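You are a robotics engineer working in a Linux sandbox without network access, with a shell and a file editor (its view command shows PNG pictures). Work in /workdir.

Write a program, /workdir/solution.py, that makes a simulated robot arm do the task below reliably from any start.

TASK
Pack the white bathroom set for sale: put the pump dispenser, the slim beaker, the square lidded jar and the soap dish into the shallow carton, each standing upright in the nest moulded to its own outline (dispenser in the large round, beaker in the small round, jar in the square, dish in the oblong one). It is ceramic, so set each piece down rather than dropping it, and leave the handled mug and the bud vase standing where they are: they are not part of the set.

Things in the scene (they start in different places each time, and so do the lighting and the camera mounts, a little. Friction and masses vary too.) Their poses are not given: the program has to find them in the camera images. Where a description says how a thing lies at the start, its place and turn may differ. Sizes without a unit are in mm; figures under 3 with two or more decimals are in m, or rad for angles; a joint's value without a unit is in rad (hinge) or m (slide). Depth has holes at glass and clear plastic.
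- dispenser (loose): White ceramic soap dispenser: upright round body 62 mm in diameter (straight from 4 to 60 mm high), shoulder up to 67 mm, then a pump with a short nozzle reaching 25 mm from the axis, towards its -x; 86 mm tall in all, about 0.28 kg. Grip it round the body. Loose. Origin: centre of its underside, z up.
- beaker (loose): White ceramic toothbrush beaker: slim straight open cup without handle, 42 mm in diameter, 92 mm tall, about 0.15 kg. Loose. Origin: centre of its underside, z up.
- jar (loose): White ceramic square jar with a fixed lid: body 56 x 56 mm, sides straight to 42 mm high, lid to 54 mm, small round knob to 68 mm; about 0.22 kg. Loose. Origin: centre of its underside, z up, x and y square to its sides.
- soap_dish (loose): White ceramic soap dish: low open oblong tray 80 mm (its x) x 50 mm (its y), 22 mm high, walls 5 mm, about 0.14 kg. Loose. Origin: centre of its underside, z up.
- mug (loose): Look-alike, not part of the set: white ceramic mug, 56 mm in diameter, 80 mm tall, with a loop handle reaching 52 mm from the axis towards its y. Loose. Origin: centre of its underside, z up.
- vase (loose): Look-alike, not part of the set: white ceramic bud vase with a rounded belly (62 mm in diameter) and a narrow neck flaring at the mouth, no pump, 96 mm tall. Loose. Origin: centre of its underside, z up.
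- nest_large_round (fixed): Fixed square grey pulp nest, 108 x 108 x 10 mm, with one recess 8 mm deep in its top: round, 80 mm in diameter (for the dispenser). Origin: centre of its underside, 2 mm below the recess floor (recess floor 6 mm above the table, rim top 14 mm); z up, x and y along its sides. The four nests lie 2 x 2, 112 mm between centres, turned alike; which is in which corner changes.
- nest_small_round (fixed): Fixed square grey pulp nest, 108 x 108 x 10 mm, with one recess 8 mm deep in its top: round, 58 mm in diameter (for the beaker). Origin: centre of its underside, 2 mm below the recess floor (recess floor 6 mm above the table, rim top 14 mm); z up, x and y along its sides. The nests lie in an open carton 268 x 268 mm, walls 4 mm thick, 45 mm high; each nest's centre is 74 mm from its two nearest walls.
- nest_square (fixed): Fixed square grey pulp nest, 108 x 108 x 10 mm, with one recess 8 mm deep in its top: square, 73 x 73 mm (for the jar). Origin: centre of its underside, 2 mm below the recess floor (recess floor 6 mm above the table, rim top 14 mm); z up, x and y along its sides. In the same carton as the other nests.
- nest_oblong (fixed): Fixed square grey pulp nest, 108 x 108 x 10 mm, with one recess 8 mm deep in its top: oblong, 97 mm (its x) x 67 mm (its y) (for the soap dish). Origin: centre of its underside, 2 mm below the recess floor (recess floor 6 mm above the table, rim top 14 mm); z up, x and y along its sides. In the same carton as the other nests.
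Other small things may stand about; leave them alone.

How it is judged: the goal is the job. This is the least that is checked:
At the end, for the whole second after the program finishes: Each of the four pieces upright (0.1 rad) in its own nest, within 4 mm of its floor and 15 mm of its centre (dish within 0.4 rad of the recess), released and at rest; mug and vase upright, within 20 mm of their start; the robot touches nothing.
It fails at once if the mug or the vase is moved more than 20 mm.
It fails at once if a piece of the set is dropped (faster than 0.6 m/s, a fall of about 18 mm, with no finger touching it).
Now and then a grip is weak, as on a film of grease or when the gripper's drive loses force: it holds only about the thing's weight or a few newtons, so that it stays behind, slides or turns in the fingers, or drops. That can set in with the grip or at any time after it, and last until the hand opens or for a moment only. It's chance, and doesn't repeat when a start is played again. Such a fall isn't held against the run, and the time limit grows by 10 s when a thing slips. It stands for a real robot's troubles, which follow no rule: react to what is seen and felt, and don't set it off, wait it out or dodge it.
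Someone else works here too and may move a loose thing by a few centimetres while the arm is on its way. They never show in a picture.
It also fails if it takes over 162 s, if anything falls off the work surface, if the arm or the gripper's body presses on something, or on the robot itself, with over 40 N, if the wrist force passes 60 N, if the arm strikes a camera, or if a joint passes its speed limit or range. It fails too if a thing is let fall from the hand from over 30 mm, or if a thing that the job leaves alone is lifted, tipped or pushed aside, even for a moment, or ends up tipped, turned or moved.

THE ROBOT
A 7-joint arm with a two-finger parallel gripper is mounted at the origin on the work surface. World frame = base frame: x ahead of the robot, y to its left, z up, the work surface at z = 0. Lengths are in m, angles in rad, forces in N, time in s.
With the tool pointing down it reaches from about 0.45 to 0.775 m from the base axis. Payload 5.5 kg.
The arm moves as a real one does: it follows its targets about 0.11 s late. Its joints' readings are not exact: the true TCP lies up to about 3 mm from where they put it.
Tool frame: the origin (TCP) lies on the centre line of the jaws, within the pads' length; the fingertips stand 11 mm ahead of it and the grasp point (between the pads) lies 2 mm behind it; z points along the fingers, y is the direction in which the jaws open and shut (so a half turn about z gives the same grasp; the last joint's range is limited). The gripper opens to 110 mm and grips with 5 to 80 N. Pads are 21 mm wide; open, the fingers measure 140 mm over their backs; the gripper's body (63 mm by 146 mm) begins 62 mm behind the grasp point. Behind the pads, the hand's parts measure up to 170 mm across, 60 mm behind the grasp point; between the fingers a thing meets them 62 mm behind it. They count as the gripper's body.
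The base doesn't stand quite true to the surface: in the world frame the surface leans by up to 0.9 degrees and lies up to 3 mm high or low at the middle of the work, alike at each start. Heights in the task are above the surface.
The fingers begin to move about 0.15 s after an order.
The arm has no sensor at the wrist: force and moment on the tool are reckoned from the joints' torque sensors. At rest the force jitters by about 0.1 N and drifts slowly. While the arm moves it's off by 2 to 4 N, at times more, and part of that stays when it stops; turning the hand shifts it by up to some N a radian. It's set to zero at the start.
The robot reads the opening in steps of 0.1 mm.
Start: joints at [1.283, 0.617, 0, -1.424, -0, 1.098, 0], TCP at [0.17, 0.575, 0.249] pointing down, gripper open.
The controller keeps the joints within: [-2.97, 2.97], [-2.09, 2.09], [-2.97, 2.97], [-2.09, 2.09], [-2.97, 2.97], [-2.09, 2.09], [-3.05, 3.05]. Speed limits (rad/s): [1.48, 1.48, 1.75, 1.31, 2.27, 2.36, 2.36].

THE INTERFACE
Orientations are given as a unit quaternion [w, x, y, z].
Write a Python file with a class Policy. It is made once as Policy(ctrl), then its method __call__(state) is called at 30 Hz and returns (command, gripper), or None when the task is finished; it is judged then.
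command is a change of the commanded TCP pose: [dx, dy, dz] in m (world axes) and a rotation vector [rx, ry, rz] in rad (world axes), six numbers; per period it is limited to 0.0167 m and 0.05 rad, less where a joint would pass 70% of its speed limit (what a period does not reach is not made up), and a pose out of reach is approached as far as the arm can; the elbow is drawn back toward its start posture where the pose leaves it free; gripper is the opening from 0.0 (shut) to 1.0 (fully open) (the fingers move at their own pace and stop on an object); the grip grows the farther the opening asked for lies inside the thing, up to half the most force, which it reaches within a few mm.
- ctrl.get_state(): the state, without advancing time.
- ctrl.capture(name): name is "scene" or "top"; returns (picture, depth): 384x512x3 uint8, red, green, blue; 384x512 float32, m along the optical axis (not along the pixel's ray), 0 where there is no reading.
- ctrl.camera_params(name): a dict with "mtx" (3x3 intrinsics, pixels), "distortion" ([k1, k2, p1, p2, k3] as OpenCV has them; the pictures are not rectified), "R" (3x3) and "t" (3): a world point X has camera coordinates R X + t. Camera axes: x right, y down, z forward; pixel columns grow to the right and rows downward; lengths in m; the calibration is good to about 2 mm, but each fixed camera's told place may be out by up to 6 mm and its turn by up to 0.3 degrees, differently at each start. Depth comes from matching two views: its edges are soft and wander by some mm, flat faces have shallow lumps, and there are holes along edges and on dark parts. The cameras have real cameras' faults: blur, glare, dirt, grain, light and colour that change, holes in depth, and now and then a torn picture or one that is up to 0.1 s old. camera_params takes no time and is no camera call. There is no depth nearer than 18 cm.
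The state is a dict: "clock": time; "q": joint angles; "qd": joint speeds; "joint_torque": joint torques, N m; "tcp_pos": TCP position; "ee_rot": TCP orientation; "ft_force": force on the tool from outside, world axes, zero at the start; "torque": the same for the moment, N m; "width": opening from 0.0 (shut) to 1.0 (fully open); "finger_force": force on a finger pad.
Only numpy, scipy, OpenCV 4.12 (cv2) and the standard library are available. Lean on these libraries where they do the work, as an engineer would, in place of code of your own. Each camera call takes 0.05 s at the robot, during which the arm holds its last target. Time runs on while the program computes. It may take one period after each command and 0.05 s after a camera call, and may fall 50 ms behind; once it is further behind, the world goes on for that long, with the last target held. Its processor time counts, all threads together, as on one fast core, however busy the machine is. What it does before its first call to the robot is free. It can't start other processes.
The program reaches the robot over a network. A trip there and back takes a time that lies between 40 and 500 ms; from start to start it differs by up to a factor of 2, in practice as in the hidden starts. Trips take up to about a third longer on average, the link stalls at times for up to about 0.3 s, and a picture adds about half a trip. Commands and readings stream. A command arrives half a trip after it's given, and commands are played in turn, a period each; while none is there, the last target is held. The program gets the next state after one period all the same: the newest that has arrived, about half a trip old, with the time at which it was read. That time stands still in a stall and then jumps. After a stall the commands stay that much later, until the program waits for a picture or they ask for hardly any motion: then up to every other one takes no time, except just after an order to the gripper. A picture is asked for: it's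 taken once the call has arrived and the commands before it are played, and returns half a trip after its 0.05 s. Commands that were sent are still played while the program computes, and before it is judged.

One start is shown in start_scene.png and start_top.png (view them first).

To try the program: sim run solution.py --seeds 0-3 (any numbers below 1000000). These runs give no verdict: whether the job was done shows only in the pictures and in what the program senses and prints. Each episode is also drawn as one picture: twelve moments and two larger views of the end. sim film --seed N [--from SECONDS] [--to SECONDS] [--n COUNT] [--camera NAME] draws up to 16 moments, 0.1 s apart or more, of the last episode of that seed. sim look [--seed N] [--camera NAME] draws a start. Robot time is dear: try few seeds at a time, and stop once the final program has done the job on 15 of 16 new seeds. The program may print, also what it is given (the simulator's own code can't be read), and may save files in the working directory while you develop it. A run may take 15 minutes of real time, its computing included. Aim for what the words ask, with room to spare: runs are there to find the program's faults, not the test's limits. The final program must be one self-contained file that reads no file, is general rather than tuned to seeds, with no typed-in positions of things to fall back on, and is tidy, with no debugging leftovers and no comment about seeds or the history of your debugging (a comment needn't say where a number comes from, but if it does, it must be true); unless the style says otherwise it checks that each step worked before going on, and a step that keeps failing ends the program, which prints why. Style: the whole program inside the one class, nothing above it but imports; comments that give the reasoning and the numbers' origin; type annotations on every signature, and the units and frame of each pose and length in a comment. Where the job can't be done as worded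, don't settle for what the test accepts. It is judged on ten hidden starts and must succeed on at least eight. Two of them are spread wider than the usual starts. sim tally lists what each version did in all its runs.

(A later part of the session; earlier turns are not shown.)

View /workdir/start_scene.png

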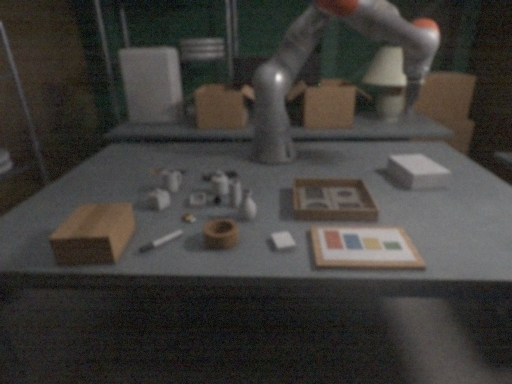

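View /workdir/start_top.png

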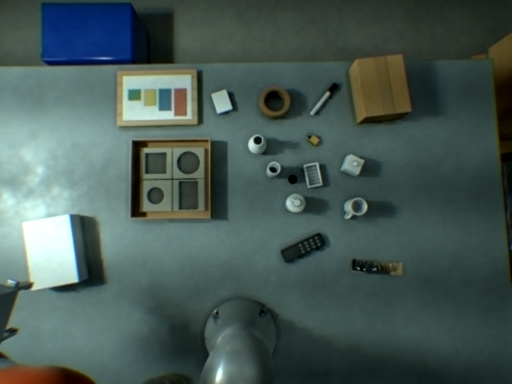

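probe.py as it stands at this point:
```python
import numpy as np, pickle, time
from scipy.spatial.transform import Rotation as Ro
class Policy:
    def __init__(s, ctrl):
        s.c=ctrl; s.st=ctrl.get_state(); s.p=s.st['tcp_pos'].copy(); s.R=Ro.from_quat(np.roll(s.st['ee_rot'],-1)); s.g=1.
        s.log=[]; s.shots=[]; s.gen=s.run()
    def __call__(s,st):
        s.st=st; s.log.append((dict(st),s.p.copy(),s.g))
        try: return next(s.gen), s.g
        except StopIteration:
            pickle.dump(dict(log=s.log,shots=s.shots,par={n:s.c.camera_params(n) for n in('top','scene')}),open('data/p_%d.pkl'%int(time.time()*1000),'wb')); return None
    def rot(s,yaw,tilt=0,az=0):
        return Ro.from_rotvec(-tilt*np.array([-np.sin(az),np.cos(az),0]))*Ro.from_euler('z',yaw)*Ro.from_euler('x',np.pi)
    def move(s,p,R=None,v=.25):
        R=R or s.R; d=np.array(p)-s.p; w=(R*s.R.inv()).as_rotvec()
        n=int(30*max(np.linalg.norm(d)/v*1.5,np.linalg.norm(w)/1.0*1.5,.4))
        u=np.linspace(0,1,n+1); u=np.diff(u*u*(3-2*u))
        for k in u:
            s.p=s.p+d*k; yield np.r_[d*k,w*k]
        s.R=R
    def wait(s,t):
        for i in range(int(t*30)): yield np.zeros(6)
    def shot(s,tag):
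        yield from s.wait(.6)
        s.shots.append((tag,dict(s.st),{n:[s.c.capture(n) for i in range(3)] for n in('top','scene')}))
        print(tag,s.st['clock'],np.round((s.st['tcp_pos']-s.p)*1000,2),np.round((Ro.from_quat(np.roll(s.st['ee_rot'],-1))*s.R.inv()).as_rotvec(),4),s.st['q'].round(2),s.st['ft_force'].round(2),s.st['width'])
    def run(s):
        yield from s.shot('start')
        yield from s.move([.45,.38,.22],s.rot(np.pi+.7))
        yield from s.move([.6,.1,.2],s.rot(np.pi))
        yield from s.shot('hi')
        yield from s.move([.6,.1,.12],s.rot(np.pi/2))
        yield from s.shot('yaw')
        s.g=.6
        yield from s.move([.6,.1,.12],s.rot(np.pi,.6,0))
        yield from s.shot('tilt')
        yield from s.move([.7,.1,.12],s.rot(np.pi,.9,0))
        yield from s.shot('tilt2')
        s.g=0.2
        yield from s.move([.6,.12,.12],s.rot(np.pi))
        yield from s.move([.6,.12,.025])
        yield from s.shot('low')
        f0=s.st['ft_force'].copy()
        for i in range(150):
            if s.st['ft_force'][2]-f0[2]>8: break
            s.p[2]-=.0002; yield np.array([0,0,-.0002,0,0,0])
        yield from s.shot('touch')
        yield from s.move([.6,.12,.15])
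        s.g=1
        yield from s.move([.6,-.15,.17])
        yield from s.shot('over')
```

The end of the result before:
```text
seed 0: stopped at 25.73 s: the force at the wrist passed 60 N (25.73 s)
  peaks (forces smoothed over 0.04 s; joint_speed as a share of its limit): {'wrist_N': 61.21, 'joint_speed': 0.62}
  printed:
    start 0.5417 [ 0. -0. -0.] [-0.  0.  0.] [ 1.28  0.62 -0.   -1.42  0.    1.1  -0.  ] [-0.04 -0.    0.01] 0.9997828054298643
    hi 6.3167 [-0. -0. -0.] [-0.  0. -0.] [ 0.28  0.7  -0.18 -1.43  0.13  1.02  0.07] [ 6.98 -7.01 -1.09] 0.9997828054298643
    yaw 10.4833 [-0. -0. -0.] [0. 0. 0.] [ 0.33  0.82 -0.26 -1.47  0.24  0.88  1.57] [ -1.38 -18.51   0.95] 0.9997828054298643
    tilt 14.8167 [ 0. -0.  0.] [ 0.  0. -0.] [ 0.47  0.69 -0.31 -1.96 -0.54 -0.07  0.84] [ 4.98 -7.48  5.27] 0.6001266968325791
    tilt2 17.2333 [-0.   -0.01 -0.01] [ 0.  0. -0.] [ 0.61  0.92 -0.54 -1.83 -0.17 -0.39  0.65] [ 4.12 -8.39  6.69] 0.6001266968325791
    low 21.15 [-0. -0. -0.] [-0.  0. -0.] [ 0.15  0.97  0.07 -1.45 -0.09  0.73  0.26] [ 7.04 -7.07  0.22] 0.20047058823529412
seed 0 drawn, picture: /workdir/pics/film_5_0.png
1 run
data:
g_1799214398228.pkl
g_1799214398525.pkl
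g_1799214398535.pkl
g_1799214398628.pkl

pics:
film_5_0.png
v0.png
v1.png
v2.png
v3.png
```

```bash
cd /workdir; python3 - <<'E'
s=open('probe.py').read()
s=s.replace("        for i in range(150):\n            if s.st['ft_force'][2]-f0[2]>8: break\n            s.p[2]-=.0002; yield np.array([0,0,-.0002,0,0,0])",
"        yield from s.move([.6,.12,.017]); yield from s.wait(.5); f0=s.st['ft_force'].copy()\n        for i in range(250):\n            if s.st['ft_force'][2]-f0[2]>4: break\n            s.p[2]-=.00005; yield np.array([0,0,-.00005,0,0,0])")
s=s.replace("        print(tag,","        pickle.dump(dict(log=s.log,shots=s.shots,par={n:s.c.camera_params(n) for n in('top','scene')}),open('data/p_last.pkl','wb'))\n        print(tag,")
open('probe.py','w').write(s)
E
sim run probe.py --seeds 0; ls data pics
```

View /workdir/pics/film_5_0.png

```text
seed 0: ran (35.82 s, 0.23 s of it while the program computed)
  peaks (forces smoothed over 0.04 s; joint_speed as a share of its limit): {'wrist_N': 15.29, 'joint_speed': 0.62}
  printed:
    start 0.5417 [ 0. -0. -0.] [-0.  0.  0.] [ 1.28  0.62 -0.   -1.42  0.    1.1  -0.  ] [-0.04 -0.    0.01] 0.9997828054298643
    hi 6.3167 [-0. -0. -0.] [-0.  0. -0.] [ 0.28  0.7  -0.18 -1.43  0.13  1.02  0.07] [ 6.98 -7.01 -1.09] 0.9997828054298643
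    yaw 10.4833 [-0. -0. -0.] [0. 0. 0.] [ 0.33  0.82 -0.26 -1.47  0.24  0.88  1.57] [ -1.38 -18.51   0.95] 0.9997828054298643
    tilt 14.8167 [ 0. -0.  0.] [ 0.  0. -0.] [ 0.47  0.69 -0.31 -1.96 -0.54 -0.07  0.84] [ 4.98 -7.48  5.27] 0.6001266968325791
    tilt2 17.2333 [-0.   -0.01 -0.01] [ 0.  0. -0.] [ 0.61  0.92 -0.54 -1.83 -0.17 -0.39  0.65] [ 4.12 -8.39  6.69] 0.6001266968325791
    low 21.15 [-0. -0. -0.] [-0.  0. -0.] [ 0.15  0.97  0.07 -1.45 -0.09  0.73  0.26] [ 7.04 -7.07  0.22] 0.20047058823529412
    touch 28.7083 [0.03 0.   0.34] [-0.      0.0002  0.0001] [ 0.19  1.    0.01 -1.44 -0.01  0.7   0.2 ] [ 1.34 -9.19 14.41] 0.20047058823529412
    over 33.0917 [-0. -0. -0.] [-0.  0. -0.] [-0.24  0.75 -0.01 -1.41  0.01  0.98 -0.25] [ 5.49 -7.53  0.88] 0.9997828054298643
seed 0 drawn, picture: /workdir/pics/film_6_0.png
1 run
data:
g_1799214398228.pkl
g_1799214398525.pkl
g_1799214398535.pkl
g_1799214398628.pkl
p_1799214562079.pkl
p_last.pkl

pics:
film_5_0.png
film_6_0.png
v0.png
v1.png
v2.png
v3.png
```

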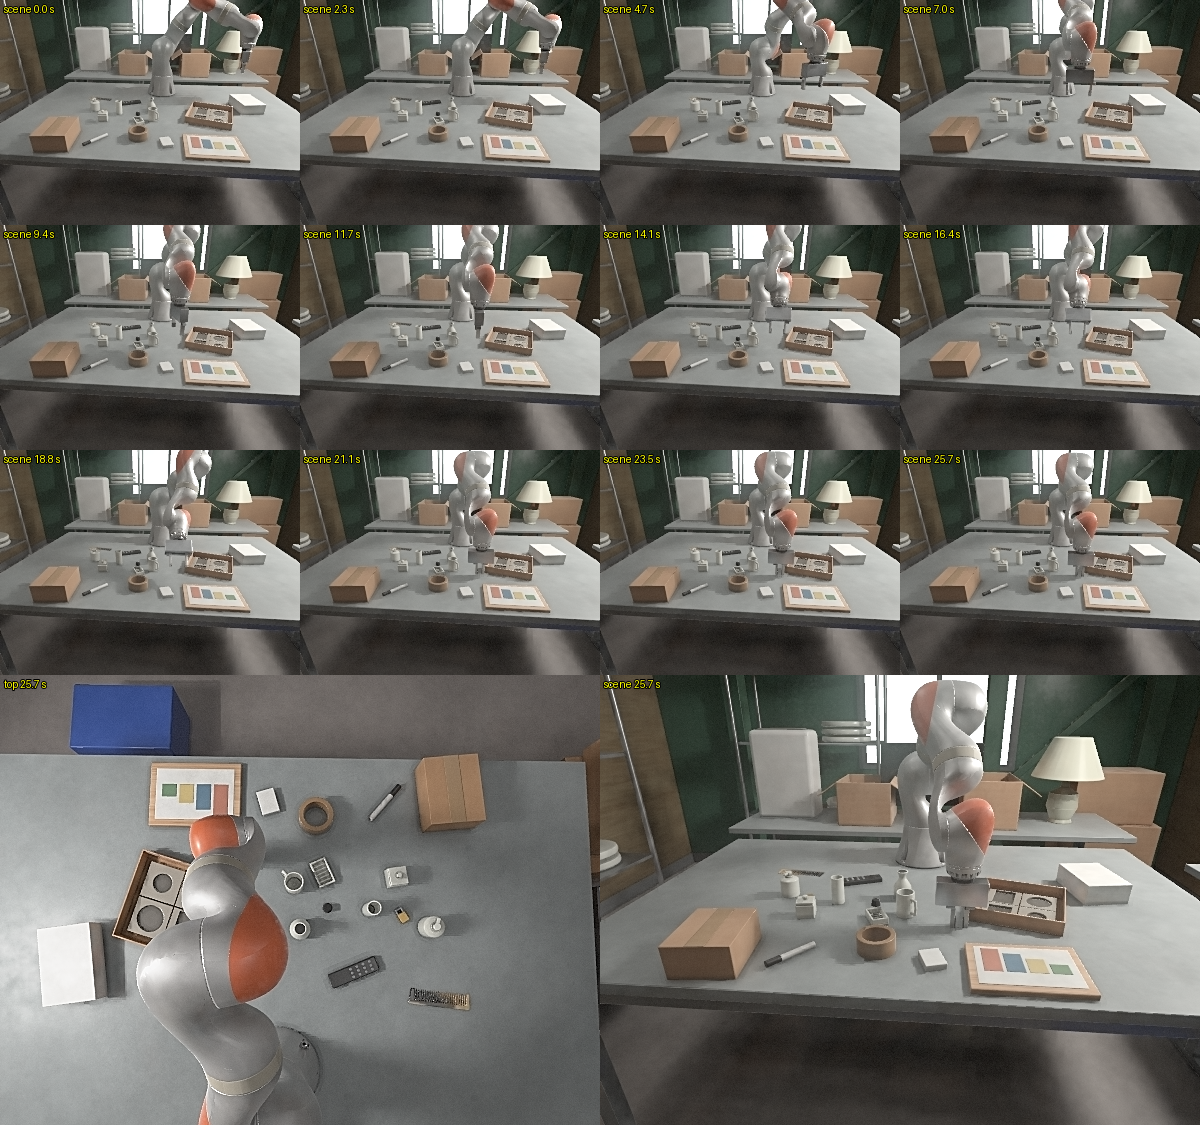

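```bash
cd /workdir; cat > viz2.py <<'E'
import numpy as np, pickle, cv2
from scipy.spatial.transform import Rotation as Ro
d=pickle.load(open('data/p_last.pkl','rb'))
def cloud(dep,p):
    v,u=np.mgrid[:384,:512]
    n=cv2.undistortPoints(np.stack([u,v],-1).reshape(-1,1,2).astype(float),p['mtx'],p['distortion']).reshape(384,512,2)
    c=np.dstack([n*dep[...,None],dep])
    return (c-p['t'])@p['R']
def proj(X,p): return cv2.projectPoints(np.array(X,float).reshape(-1,3),cv2.Rodrigues(p['R'])[0],p['t'],p['mtx'],p['distortion'])[0].reshape(-1,2)
cols=[]
for tag,st,sh in d['shots'][1:]:
    col=[]
    for n in('top','scene'):
        p=d['par'][n]; im=np.mean([a for a,b in sh[n]],0); D=np.array([b for a,b in sh[n]]); D[D==0]=np.nan
        z=np.nan_to_num(cloud(np.nanmedian(D,0),p)[...,2],nan=-1)
        h=cv2.applyColorMap(np.clip((z+.01)/.3*255,0,255).astype(np.uint8),cv2.COLORMAP_TURBO); h[z==-1]=0
        u,v=proj(st['tcp_pos'],p)[0]; u0,v0=int(u)-35,int(v)-40
        for a in (np.clip(im[...,::-1]*1.4,0,255).astype(np.uint8),h):
            a=cv2.resize(a[v0:v0+70,u0:u0+70],None,fx=4,fy=4,interpolation=cv2.INTER_CUBIC); cv2.circle(a,(int((u-u0+.5)*4),int((v-v0+.5)*4)),2,(0,0,255),-1); col.append(a)
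    cols.append(np.vstack(col))
cv2.imwrite('pics/p.png',np.hstack(cols))
for i,(st,p,g) in enumerate(d['log']):
    if 21.5<st['clock']<29 and (i%6==0 or 27.4<st['clock']<28.4): print(round(st['clock'],3),round(p[2]*1e3,2),round(st['tcp_pos'][2]*1e3,2),st['ft_force'].round(2))
for i,(st,p,g) in enumerate(d['log']):
    if 28.9<st['clock'] and i%3==0: print(round(st['clock'],3),(p*1e3).round(1),(st['tcp_pos']*1e3).round(1),st['ft_force'].round(2),round(st['width'],3))
E
python3 viz2.py 2>/dev/null
```

View /workdir/pics/p.png

```text
22.858 21.0 24.93 [ 7.16 -7.07  0.35]
23.067 17.0 21.7 [ 6.95 -8.02  0.77]
23.267 17.0 17.38 [ 6.5  -7.51 -0.18]
23.467 17.0 17.0 [ 6.6  -7.49  0.18]
23.675 16.85 17.0 [ 6.58 -7.54  0.29]
23.867 16.55 16.89 [ 6.53 -7.45  0.18]
24.058 16.25 16.63 [ 6.67 -7.51 -0.16]
24.058 15.95 16.63 [ 6.67 -7.51 -0.16]
24.458 15.65 16.27 [ 6.8  -7.71  0.02]
24.675 15.35 15.97 [ 6.8  -7.39  0.08]
24.867 15.05 15.68 [ 6.55 -7.38 -0.  ]
25.067 14.75 15.38 [ 6.61 -7.37 -0.03]
25.258 14.45 15.09 [ 6.51 -7.42 -0.21]
25.467 14.15 14.78 [ 6.65 -7.39 -0.08]
25.667 13.85 14.48 [ 6.68 -7.5   0.01]
25.783 13.55 14.3 [ 6.65 -7.38  0.32]
26.067 13.25 13.88 [ 6.62 -7.5   0.54]
26.258 12.95 13.59 [ 6.59 -7.62  0.35]
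26.475 12.65 13.27 [ 6.38 -7.82  0.26]
26.667 12.35 12.98 [ 6.36 -7.81  0.22]
26.867 12.05 12.68 [ 6.25 -8.08  0.2 ]
26.917 11.75 12.6 [ 6.32 -8.07  0.22]
27.258 11.45 12.09 [ 6.58 -7.82  0.06]
27.433 11.2 11.77 [ 6.75 -7.88  0.18]
27.458 11.15 11.71 [ 6.57 -7.92  0.13]
27.5 11.1 11.59 [ 6.67 -7.74  0.16]
27.533 11.05 11.49 [ 6.63 -7.8   0.27]
27.567 11.0 11.39 [ 6.6  -7.85  0.29]
27.592 10.95 11.33 [ 6.57 -7.7   0.21]
27.633 10.9 11.25 [ 6.51 -7.67  0.1 ]
27.658 10.85 11.2 [ 6.52 -7.69  0.18]
27.7 10.8 11.13 [ 6.53 -7.81  0.07]
27.733 10.75 11.08 [ 6.48 -7.76  0.08]
27.767 10.7 11.03 [ 6.51 -7.79  0.14]
27.8 10.65 10.98 [ 6.4  -7.84  0.17]
27.842 10.6 10.92 [ 6.37 -7.78  0.11]
27.867 10.55 10.88 [ 6.35 -7.85  0.14]
27.908 10.5 10.82 [ 6.4  -7.79  0.16]
27.933 10.45 10.78 [ 6.2  -7.78  0.22]
27.958 10.4 10.74 [ 6.24 -7.83  0.06]
28.0 10.35 10.68 [ 6.22 -7.78  0.23]
28.033 10.3 10.64 [ 5.86 -7.86  1.97]
28.067 10.25 10.61 [ 5.24 -8.15  3.76]
28.1 10.2 10.6 [ 4.69 -8.26  5.38]
28.133 10.2 10.59 [ 3.98 -8.35  7.09]
28.167 10.2 10.58 [ 3.52 -8.48  8.76]
28.2 10.2 10.56 [ 2.87 -8.7  10.24]
28.233 10.2 10.55 [ 2.39 -8.87 11.7 ]
28.267 10.2 10.54 [ 1.85 -8.93 13.19]
28.3 10.2 10.54 [ 1.55 -8.99 14.08]
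28.325 10.2 10.54 [ 1.49 -9.16 14.31]
28.367 10.2 10.54 [ 1.29 -9.13 14.44]
28.417 10.2 10.54 [ 1.23 -9.04 14.61]
28.417 10.2 10.54 [ 1.23 -9.04 14.61]
30.133 [600.  120.   12.7] [600.  120.   10.5] [ 1.31 -9.41 14.44] 0.2
30.15 [600.  120.   24.7] [600.  120.   10.5] [ 1.31 -9.46 14.54] 0.2
30.333 [600. 120.  44.] [600.  120.   12.1] [ 6.6  -7.99  0.29] 0.2
30.442 [600.  120.   67.6] [600.  120.   12.9] [ 7.   -7.92 -2.47] 0.2
30.533 [600.  120.   92.6] [599.7 120.   18.7] [ 6.57 -8.39 -3.1 ] 0.2
30.633 [600.  120.  116.2] [599.8 120.   33.9] [ 6.59 -7.65 -2.52] 0.2
30.725 [600.  120.  135.5] [600.  120.   53.2] [ 6.24 -6.69 -1.22] 0.2
30.833 [600.  120.  147.5] [600.1 120.   79.4] [ 7.59 -7.32  0.65] 0.2
30.942 [600.  119.7 150. ] [600.2 120.  105.7] [ 5.77 -8.05  0.73] 0.2
31.025 [600.  114.7 150.4] [600.2 120.  123.6] [ 7.22 -8.25  0.23] 0.2
31.133 [600.  104.4 151.2] [600.3 120.  141.1] [ 7.39 -7.77  1.58] 0.2
31.233 [600.   89.7 152.2] [600.3 119.9 148.5] [ 7.71 -7.23  0.14] 0.2
31.333 [600.   71.3 153.6] [600.1 117.4 150.1] [ 7.7  -6.28 -0.71] 0.243
31.433 [600.   50.  155.2] [600.  109.9 150.7] [ 7.42 -6.07 -0.78] 0.551
31.542 [600.   26.6 156.9] [600.   96.3 151.7] [ 6.82 -5.98 -0.2 ] 0.915
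31.633 [600.    1.8 158.8] [600.1  81.1 152.9] [ 6.14 -6.15  0.4 ] 0.988
31.733 [600.  -23.4 160.6] [600.1  61.3 154.4] [ 7.12 -6.5  -0.03] 0.998
31.817 [600.  -48.4 162.5] [600.2  42.9 155.7] [ 6.8  -6.64  0.22] 1.0
31.817 [600.  -72.4 164.3] [600.2  42.9 155.7] [ 6.8  -6.64  0.22] 1.0
32.033 [600.  -94.5 165.9] [600.2 -10.  159.6] [ 7.28 -6.35 -0.  ] 1.0
32.142 [ 600.  -114.   167.3] [600.2 -37.2 161.7] [ 6.44 -7.52  0.12] 1.0
32.233 [ 600.  -130.   168.5] [600.2 -59.7 163.3] [ 6.01 -7.02 -0.8 ] 1.0
32.333 [ 600.  -141.8  169.4] [600.2 -82.7 165. ] [ 6.13 -7.13 -0.44] 1.0
32.433 [ 600.  -148.6  169.9] [ 600.1 -103.6  166.6] [ 6.78 -7.53 -1.3 ] 1.0
32.525 [ 600. -150.  170.] [ 600.1 -120.1  167.8] [ 6.21 -8.37 -1.07] 1.0
32.633 [ 600. -150.  170.] [ 600.  -135.5  168.9] [ 6.47 -9.92 -0.21] 1.0
32.733 [ 600. -150.  170.] [ 600.  -145.   169.6] [ 6.77 -8.51  0.55] 1.0
32.842 [ 600. -150.  170.] [ 600.  -149.4  169.9] [ 5.68 -8.24  0.82] 1.0
32.925 [ 600. -150.  170.] [ 600.  -149.9  170. ] [ 5.38 -7.76  0.85] 1.0
33.033 [ 600. -150.  170.] [ 600. -150.  170.] [ 5.39 -7.59  0.93] 1.0
```

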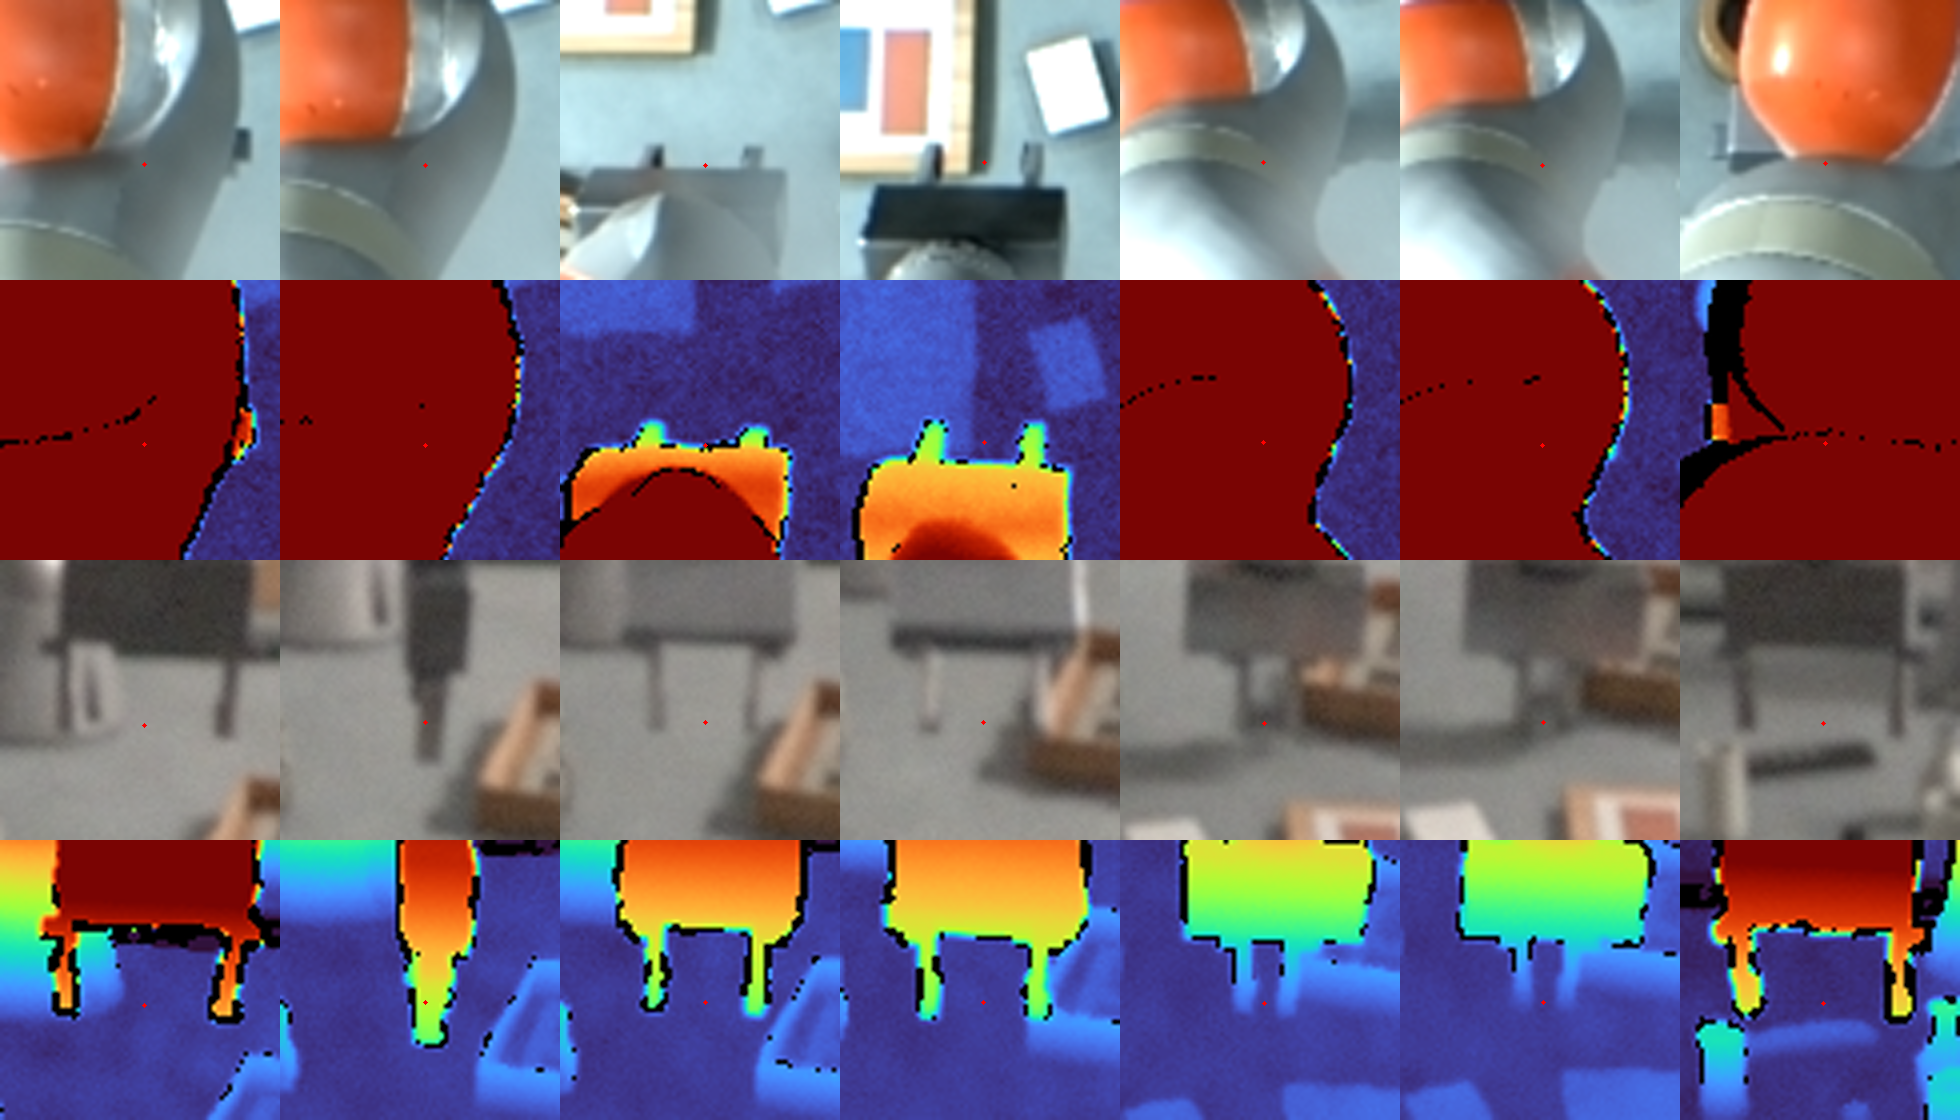

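```bash
cd /workdir; python3 - <<'E'
s=open('probe.py').read()
s=s[:s.index('    def run(s):')]
s=s.replace("for i in range(3)] for n in('top','scene')}","for i in range(5 if n=='top' else 2)] for n in('top','scene')}")
s=s.replace("        pickle.dump(dict(log=s.log,shots=s.shots,par={n:s.c.camera_params(n) for n in('top','scene')}),open('data/p_last.pkl','wb'))\n","")
s=s.replace("data/p_%d.pkl'%int(time.time()*1000)","data/c_%d.pkl'%int(abs(s.c.camera_params('top')['t'][0])*1e7)")
s+='''    def run(s):
        yield from s.shot('start')
        s.g=.6
        az=-np.pi/2+.35
        yield from s.move([.62,.05,.17],s.rot(np.pi+.35+np.pi/2,1.05,az),v=.4)
        yield from s.shot('side')
        yield from s.move([.72,.1,.17],s.rot(np.pi+.14,1.15,.14))
        yield from s.shot('radial')
'''
open('probe2.py','w').write(s)
E
sim run probe2.py --seeds 4-7; ls data
```

```text
seed 4: ran (13.13 s)
  peaks (forces smoothed over 0.04 s; joint_speed as a share of its limit): {'wrist_N': 3.82, 'joint_speed': 0.33}
  printed:
    start 0.5583 [-0.  0.  0.] [-0. -0. -0.] [ 1.28  0.62 -0.   -1.42  0.    1.1   0.  ] [-0.   -0.06  0.01] 0.9997828054298643
    side 4.9083 [-0.01 -0.   -0.  ] [ 0.  0. -0.] [ 0.76  1.   -0.44 -1.48 -0.8   1.05 -0.92] [2.04 3.19 1.81] 0.6001266968325791
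    radial 10.6667 [ 0. -0.  0.] [-0. -0. -0.] [ 0.12  0.83  0.02 -1.88  0.   -0.71 -0.02] [ 0.67  5.14 -4.24] 0.6001266968325791
seed 5: ran (13.12 s)
  peaks (forces smoothed over 0.04 s; joint_speed as a share of its limit): {'wrist_N': 3.09, 'joint_speed': 0.33}
  printed:
    start 0.55 [ 0.  0. -0.] [-0. -0. -0.] [ 1.28  0.62 -0.   -1.42  0.    1.1  -0.  ] [-0.05  0.08  0.09] 0.9997828054298643
    side 4.9167 [-0. -0. -0.] [-0. -0. -0.] [ 0.76  1.   -0.45 -1.48 -0.79  1.05 -0.92] [-2.19  2.49 -4.39] 0.6001266968325791
    radial 10.575 [ 0. -0.  0.] [-0.  0. -0.] [ 0.12  0.83  0.02 -1.88  0.   -0.71 -0.02] [-2.82 -2.89 -2.  ] 0.6001266968325791
seed 6: ran (13.95 s)
  peaks (forces smoothed over 0.04 s; joint_speed as a share of its limit): {'wrist_N': 2.37, 'joint_speed': 0.33}
  printed:
    start 0.5583 [-0.  0.  0.] [ 0.  0. -0.] [ 1.28  0.62  0.   -1.42  0.    1.1   0.  ] [0.04 0.05 0.02] 0.9997828054298643
    side 5.2667 [-0. -0.  0.] [-0.  0. -0.] [ 0.76  1.   -0.45 -1.48 -0.79  1.05 -0.92] [-4.16 -3.95 -3.75] 0.6001266968325791
    radial 11.075 [-0.  0. -0.] [-0.  0.  0.] [ 0.12  0.83  0.02 -1.88  0.   -0.71 -0.02] [-0.55 -4.77  7.11] 0.6001266968325791
seed 7: ran (13.72 s, 0.05 s of it while the program computed)
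  peaks (forces smoothed over 0.04 s; joint_speed as a share of its limit): {'wrist_N': 1.25, 'joint_speed': 0.33}
  printed:
    start 0.5583 [-0.  0.  0.] [ 0. -0.  0.] [ 1.28  0.62  0.   -1.42 -0.    1.1   0.  ] [ 0.01  0.08 -0.  ] 0.9997828054298643
    side 5.1167 [-0.  0. -0.] [0. 0. 0.] [ 0.76  1.   -0.45 -1.48 -0.79  1.05 -0.92] [-1.76  3.94 -2.01] 0.6001266968325791
    radial 10.8 [-0.  0.  0.] [-0. -0.  0.] [ 0.12  0.83  0.02 -1.88  0.   -0.71 -0.02] [-4.54 -3.64  0.33] 0.6001266968325791
seed 4 drawn, picture: /workdir/pics/film_10_4.png
seed 5 drawn, picture: /workdir/pics/film_10_5.png
seed 6 drawn, picture: /workdir/pics/film_10_6.png
seed 7 drawn, picture: /workdir/pics/film_10_7.png
4 run
c_537566.pkl
c_549452.pkl
c_642604.pkl
c_772399.pkl
g_1799214398228.pkl
g_1799214398525.pkl
g_1799214398535.pkl
g_1799214398628.pkl
p_1799214562079.pkl
p_last.pkl
```

```bash
cd /workdir; cat > util.py <<'E'
import numpy as np, pickle, cv2, glob, warnings
warnings.simplefilter('ignore')
from scipy.spatial.transform import Rotation as Ro
def cloud(dep,p):
    v,u=np.mgrid[:384,:512]
    n=cv2.undistortPoints(np.stack([u,v],-1).reshape(-1,1,2).astype(float),p['mtx'],p['distortion']).reshape(384,512,2)
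    c=np.dstack([n*dep[...,None],dep])
    return (c-p['t'])@p['R']
def proj(X,p): return cv2.projectPoints(np.array(X,float).reshape(-1,3),cv2.Rodrigues(p['R'])[0],p['t'],p['mtx'],p['distortion'])[0].reshape(-1,2)
def med(fr):
    D=np.array([b for a,b in fr]); D[D==0]=np.nan
    return np.median([a for a,b in fr],0), np.nanmedian(D,0)
def turbo(z,lo,hi):
    h=cv2.applyColorMap(np.clip(np.nan_to_num((z-lo)/(hi-lo))*255,0,255).astype(np.uint8),cv2.COLORMAP_TURBO); h[np.isnan(z)]=0; return h
E
cat > viz3.py <<'E'
from util import *
cols=[]
for f in sorted(glob.glob('data/c_*')):
    d=pickle.load(open(f,'rb')); p=d['par']['top']; col=[]
    im,D=med(d['shots'][0][2]['top']); P=cloud(D,p)
    m=(P[...,0]>.3)&(P[...,0]<.85)&(abs(P[...,1])<.5)&(abs(P[...,2])<.03); X=P[m]; A=np.c_[X[:,0]-.6,X[:,1],np.ones(len(X))]; k=np.ones(len(X),bool)
    for s in (.01,.006,.004,.004,.004): c=np.linalg.lstsq(A[k],X[k,2],rcond=None)[0]; k=abs(A@c-X[:,2])<s
    print(f,'plane',c.round(4),'cam',(-p['R'].T@p['t']).round(3), 'frame z',[round(np.nanmedian((cloud(np.where(b>0,b,np.nan),p)[m][:,2]-A@c)[k])*1e3,1) for a,b in d['shots'][0][2]['top']], 'sd',np.nanstd((cloud(np.where(d['shots'][0][2]['top'][0][1]>0,d['shots'][0][2]['top'][0][1],np.nan),p)[m][:,2]-A@c)[k]))
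    for tag,st,sh in d['shots'][1:]:
        im,D=med(sh['top']); P=cloud(D,p); R=Ro.from_quat(np.roll(st['ee_rot'],-1)).as_matrix(); T=(P-st['tcp_pos'])@R
        u,v=proj(st['tcp_pos']-.05*R[:,2],p)[0]; u0,v0=int(u)-38,int(v)-38
        row=[]
        for a in (np.clip(im[...,::-1]*1.2,0,255).astype(np.uint8),turbo(T[...,0],-.06,.06)):
            a=cv2.resize(a[v0:v0+76,u0:u0+76],None,fx=6,fy=6,interpolation=cv2.INTER_NEAREST)
            for sx in(-1,1):
              for box in ([[.0315*sx,-.073,-.064],[.0315*sx,.073,-.064],[.0315*sx,.073,-.137],[.0315*sx,-.073,-.137]],[[.0105*sx,.033,.011],[.0105*sx,.048,.011],[.0105*sx,.048,-.06],[.0105*sx,.033,-.06]],[[.0105*sx,-.033,.011],[.0105*sx,-.048,.011],[.0105*sx,-.048,-.06],[.0105*sx,-.033,-.06]]):
                if sx*R[2,0]>0: cv2.polylines(a,[((proj(np.array(box)@R.T+st['tcp_pos'],p)-[u0,v0]+.5)*6).astype(np.int32)],True,(255,0,255))
            row.append(a)
        col+=row
    cols.append(np.hstack(col))
cv2.imwrite('pics/p.png',np.vstack(cols))
E
python3 viz3.py
```

View /workdir/pics/p.png

```text
data/c_537566.pkl plane [ 0.0037  0.0119 -0.0088] cam [ 0.407 -0.08   1.191] frame z [np.float64(-0.2), np.float64(-0.2), np.float64(-0.1), np.float64(-0.1), np.float64(-0.1)] sd 0.0035228821143814325
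data/c_549452.pkl plane [ 0.0059  0.0108 -0.0011] cam [ 0.375 -0.071  1.176] frame z [np.float64(-0.1), np.float64(-0.1), np.float64(-0.1), np.float64(-0.1), np.float64(-0.2)] sd 0.003453619918127825
data/c_642604.pkl plane [ 0.0023  0.0101 -0.0001] cam [ 0.394 -0.071  1.199] frame z [np.float64(-0.1), np.float64(-0.1), np.float64(-0.1), np.float64(-0.2), np.float64(-0.0)] sd 0.003540835988490246
data/c_772399.pkl plane [ 0.0045  0.0071 -0.0029] cam [ 0.386 -0.066  1.166] frame z [np.float64(-0.0), np.float64(-0.2), np.float64(0.0), np.float64(-0.2), np.float64(-0.0)] sd 0.003383679243291481
```

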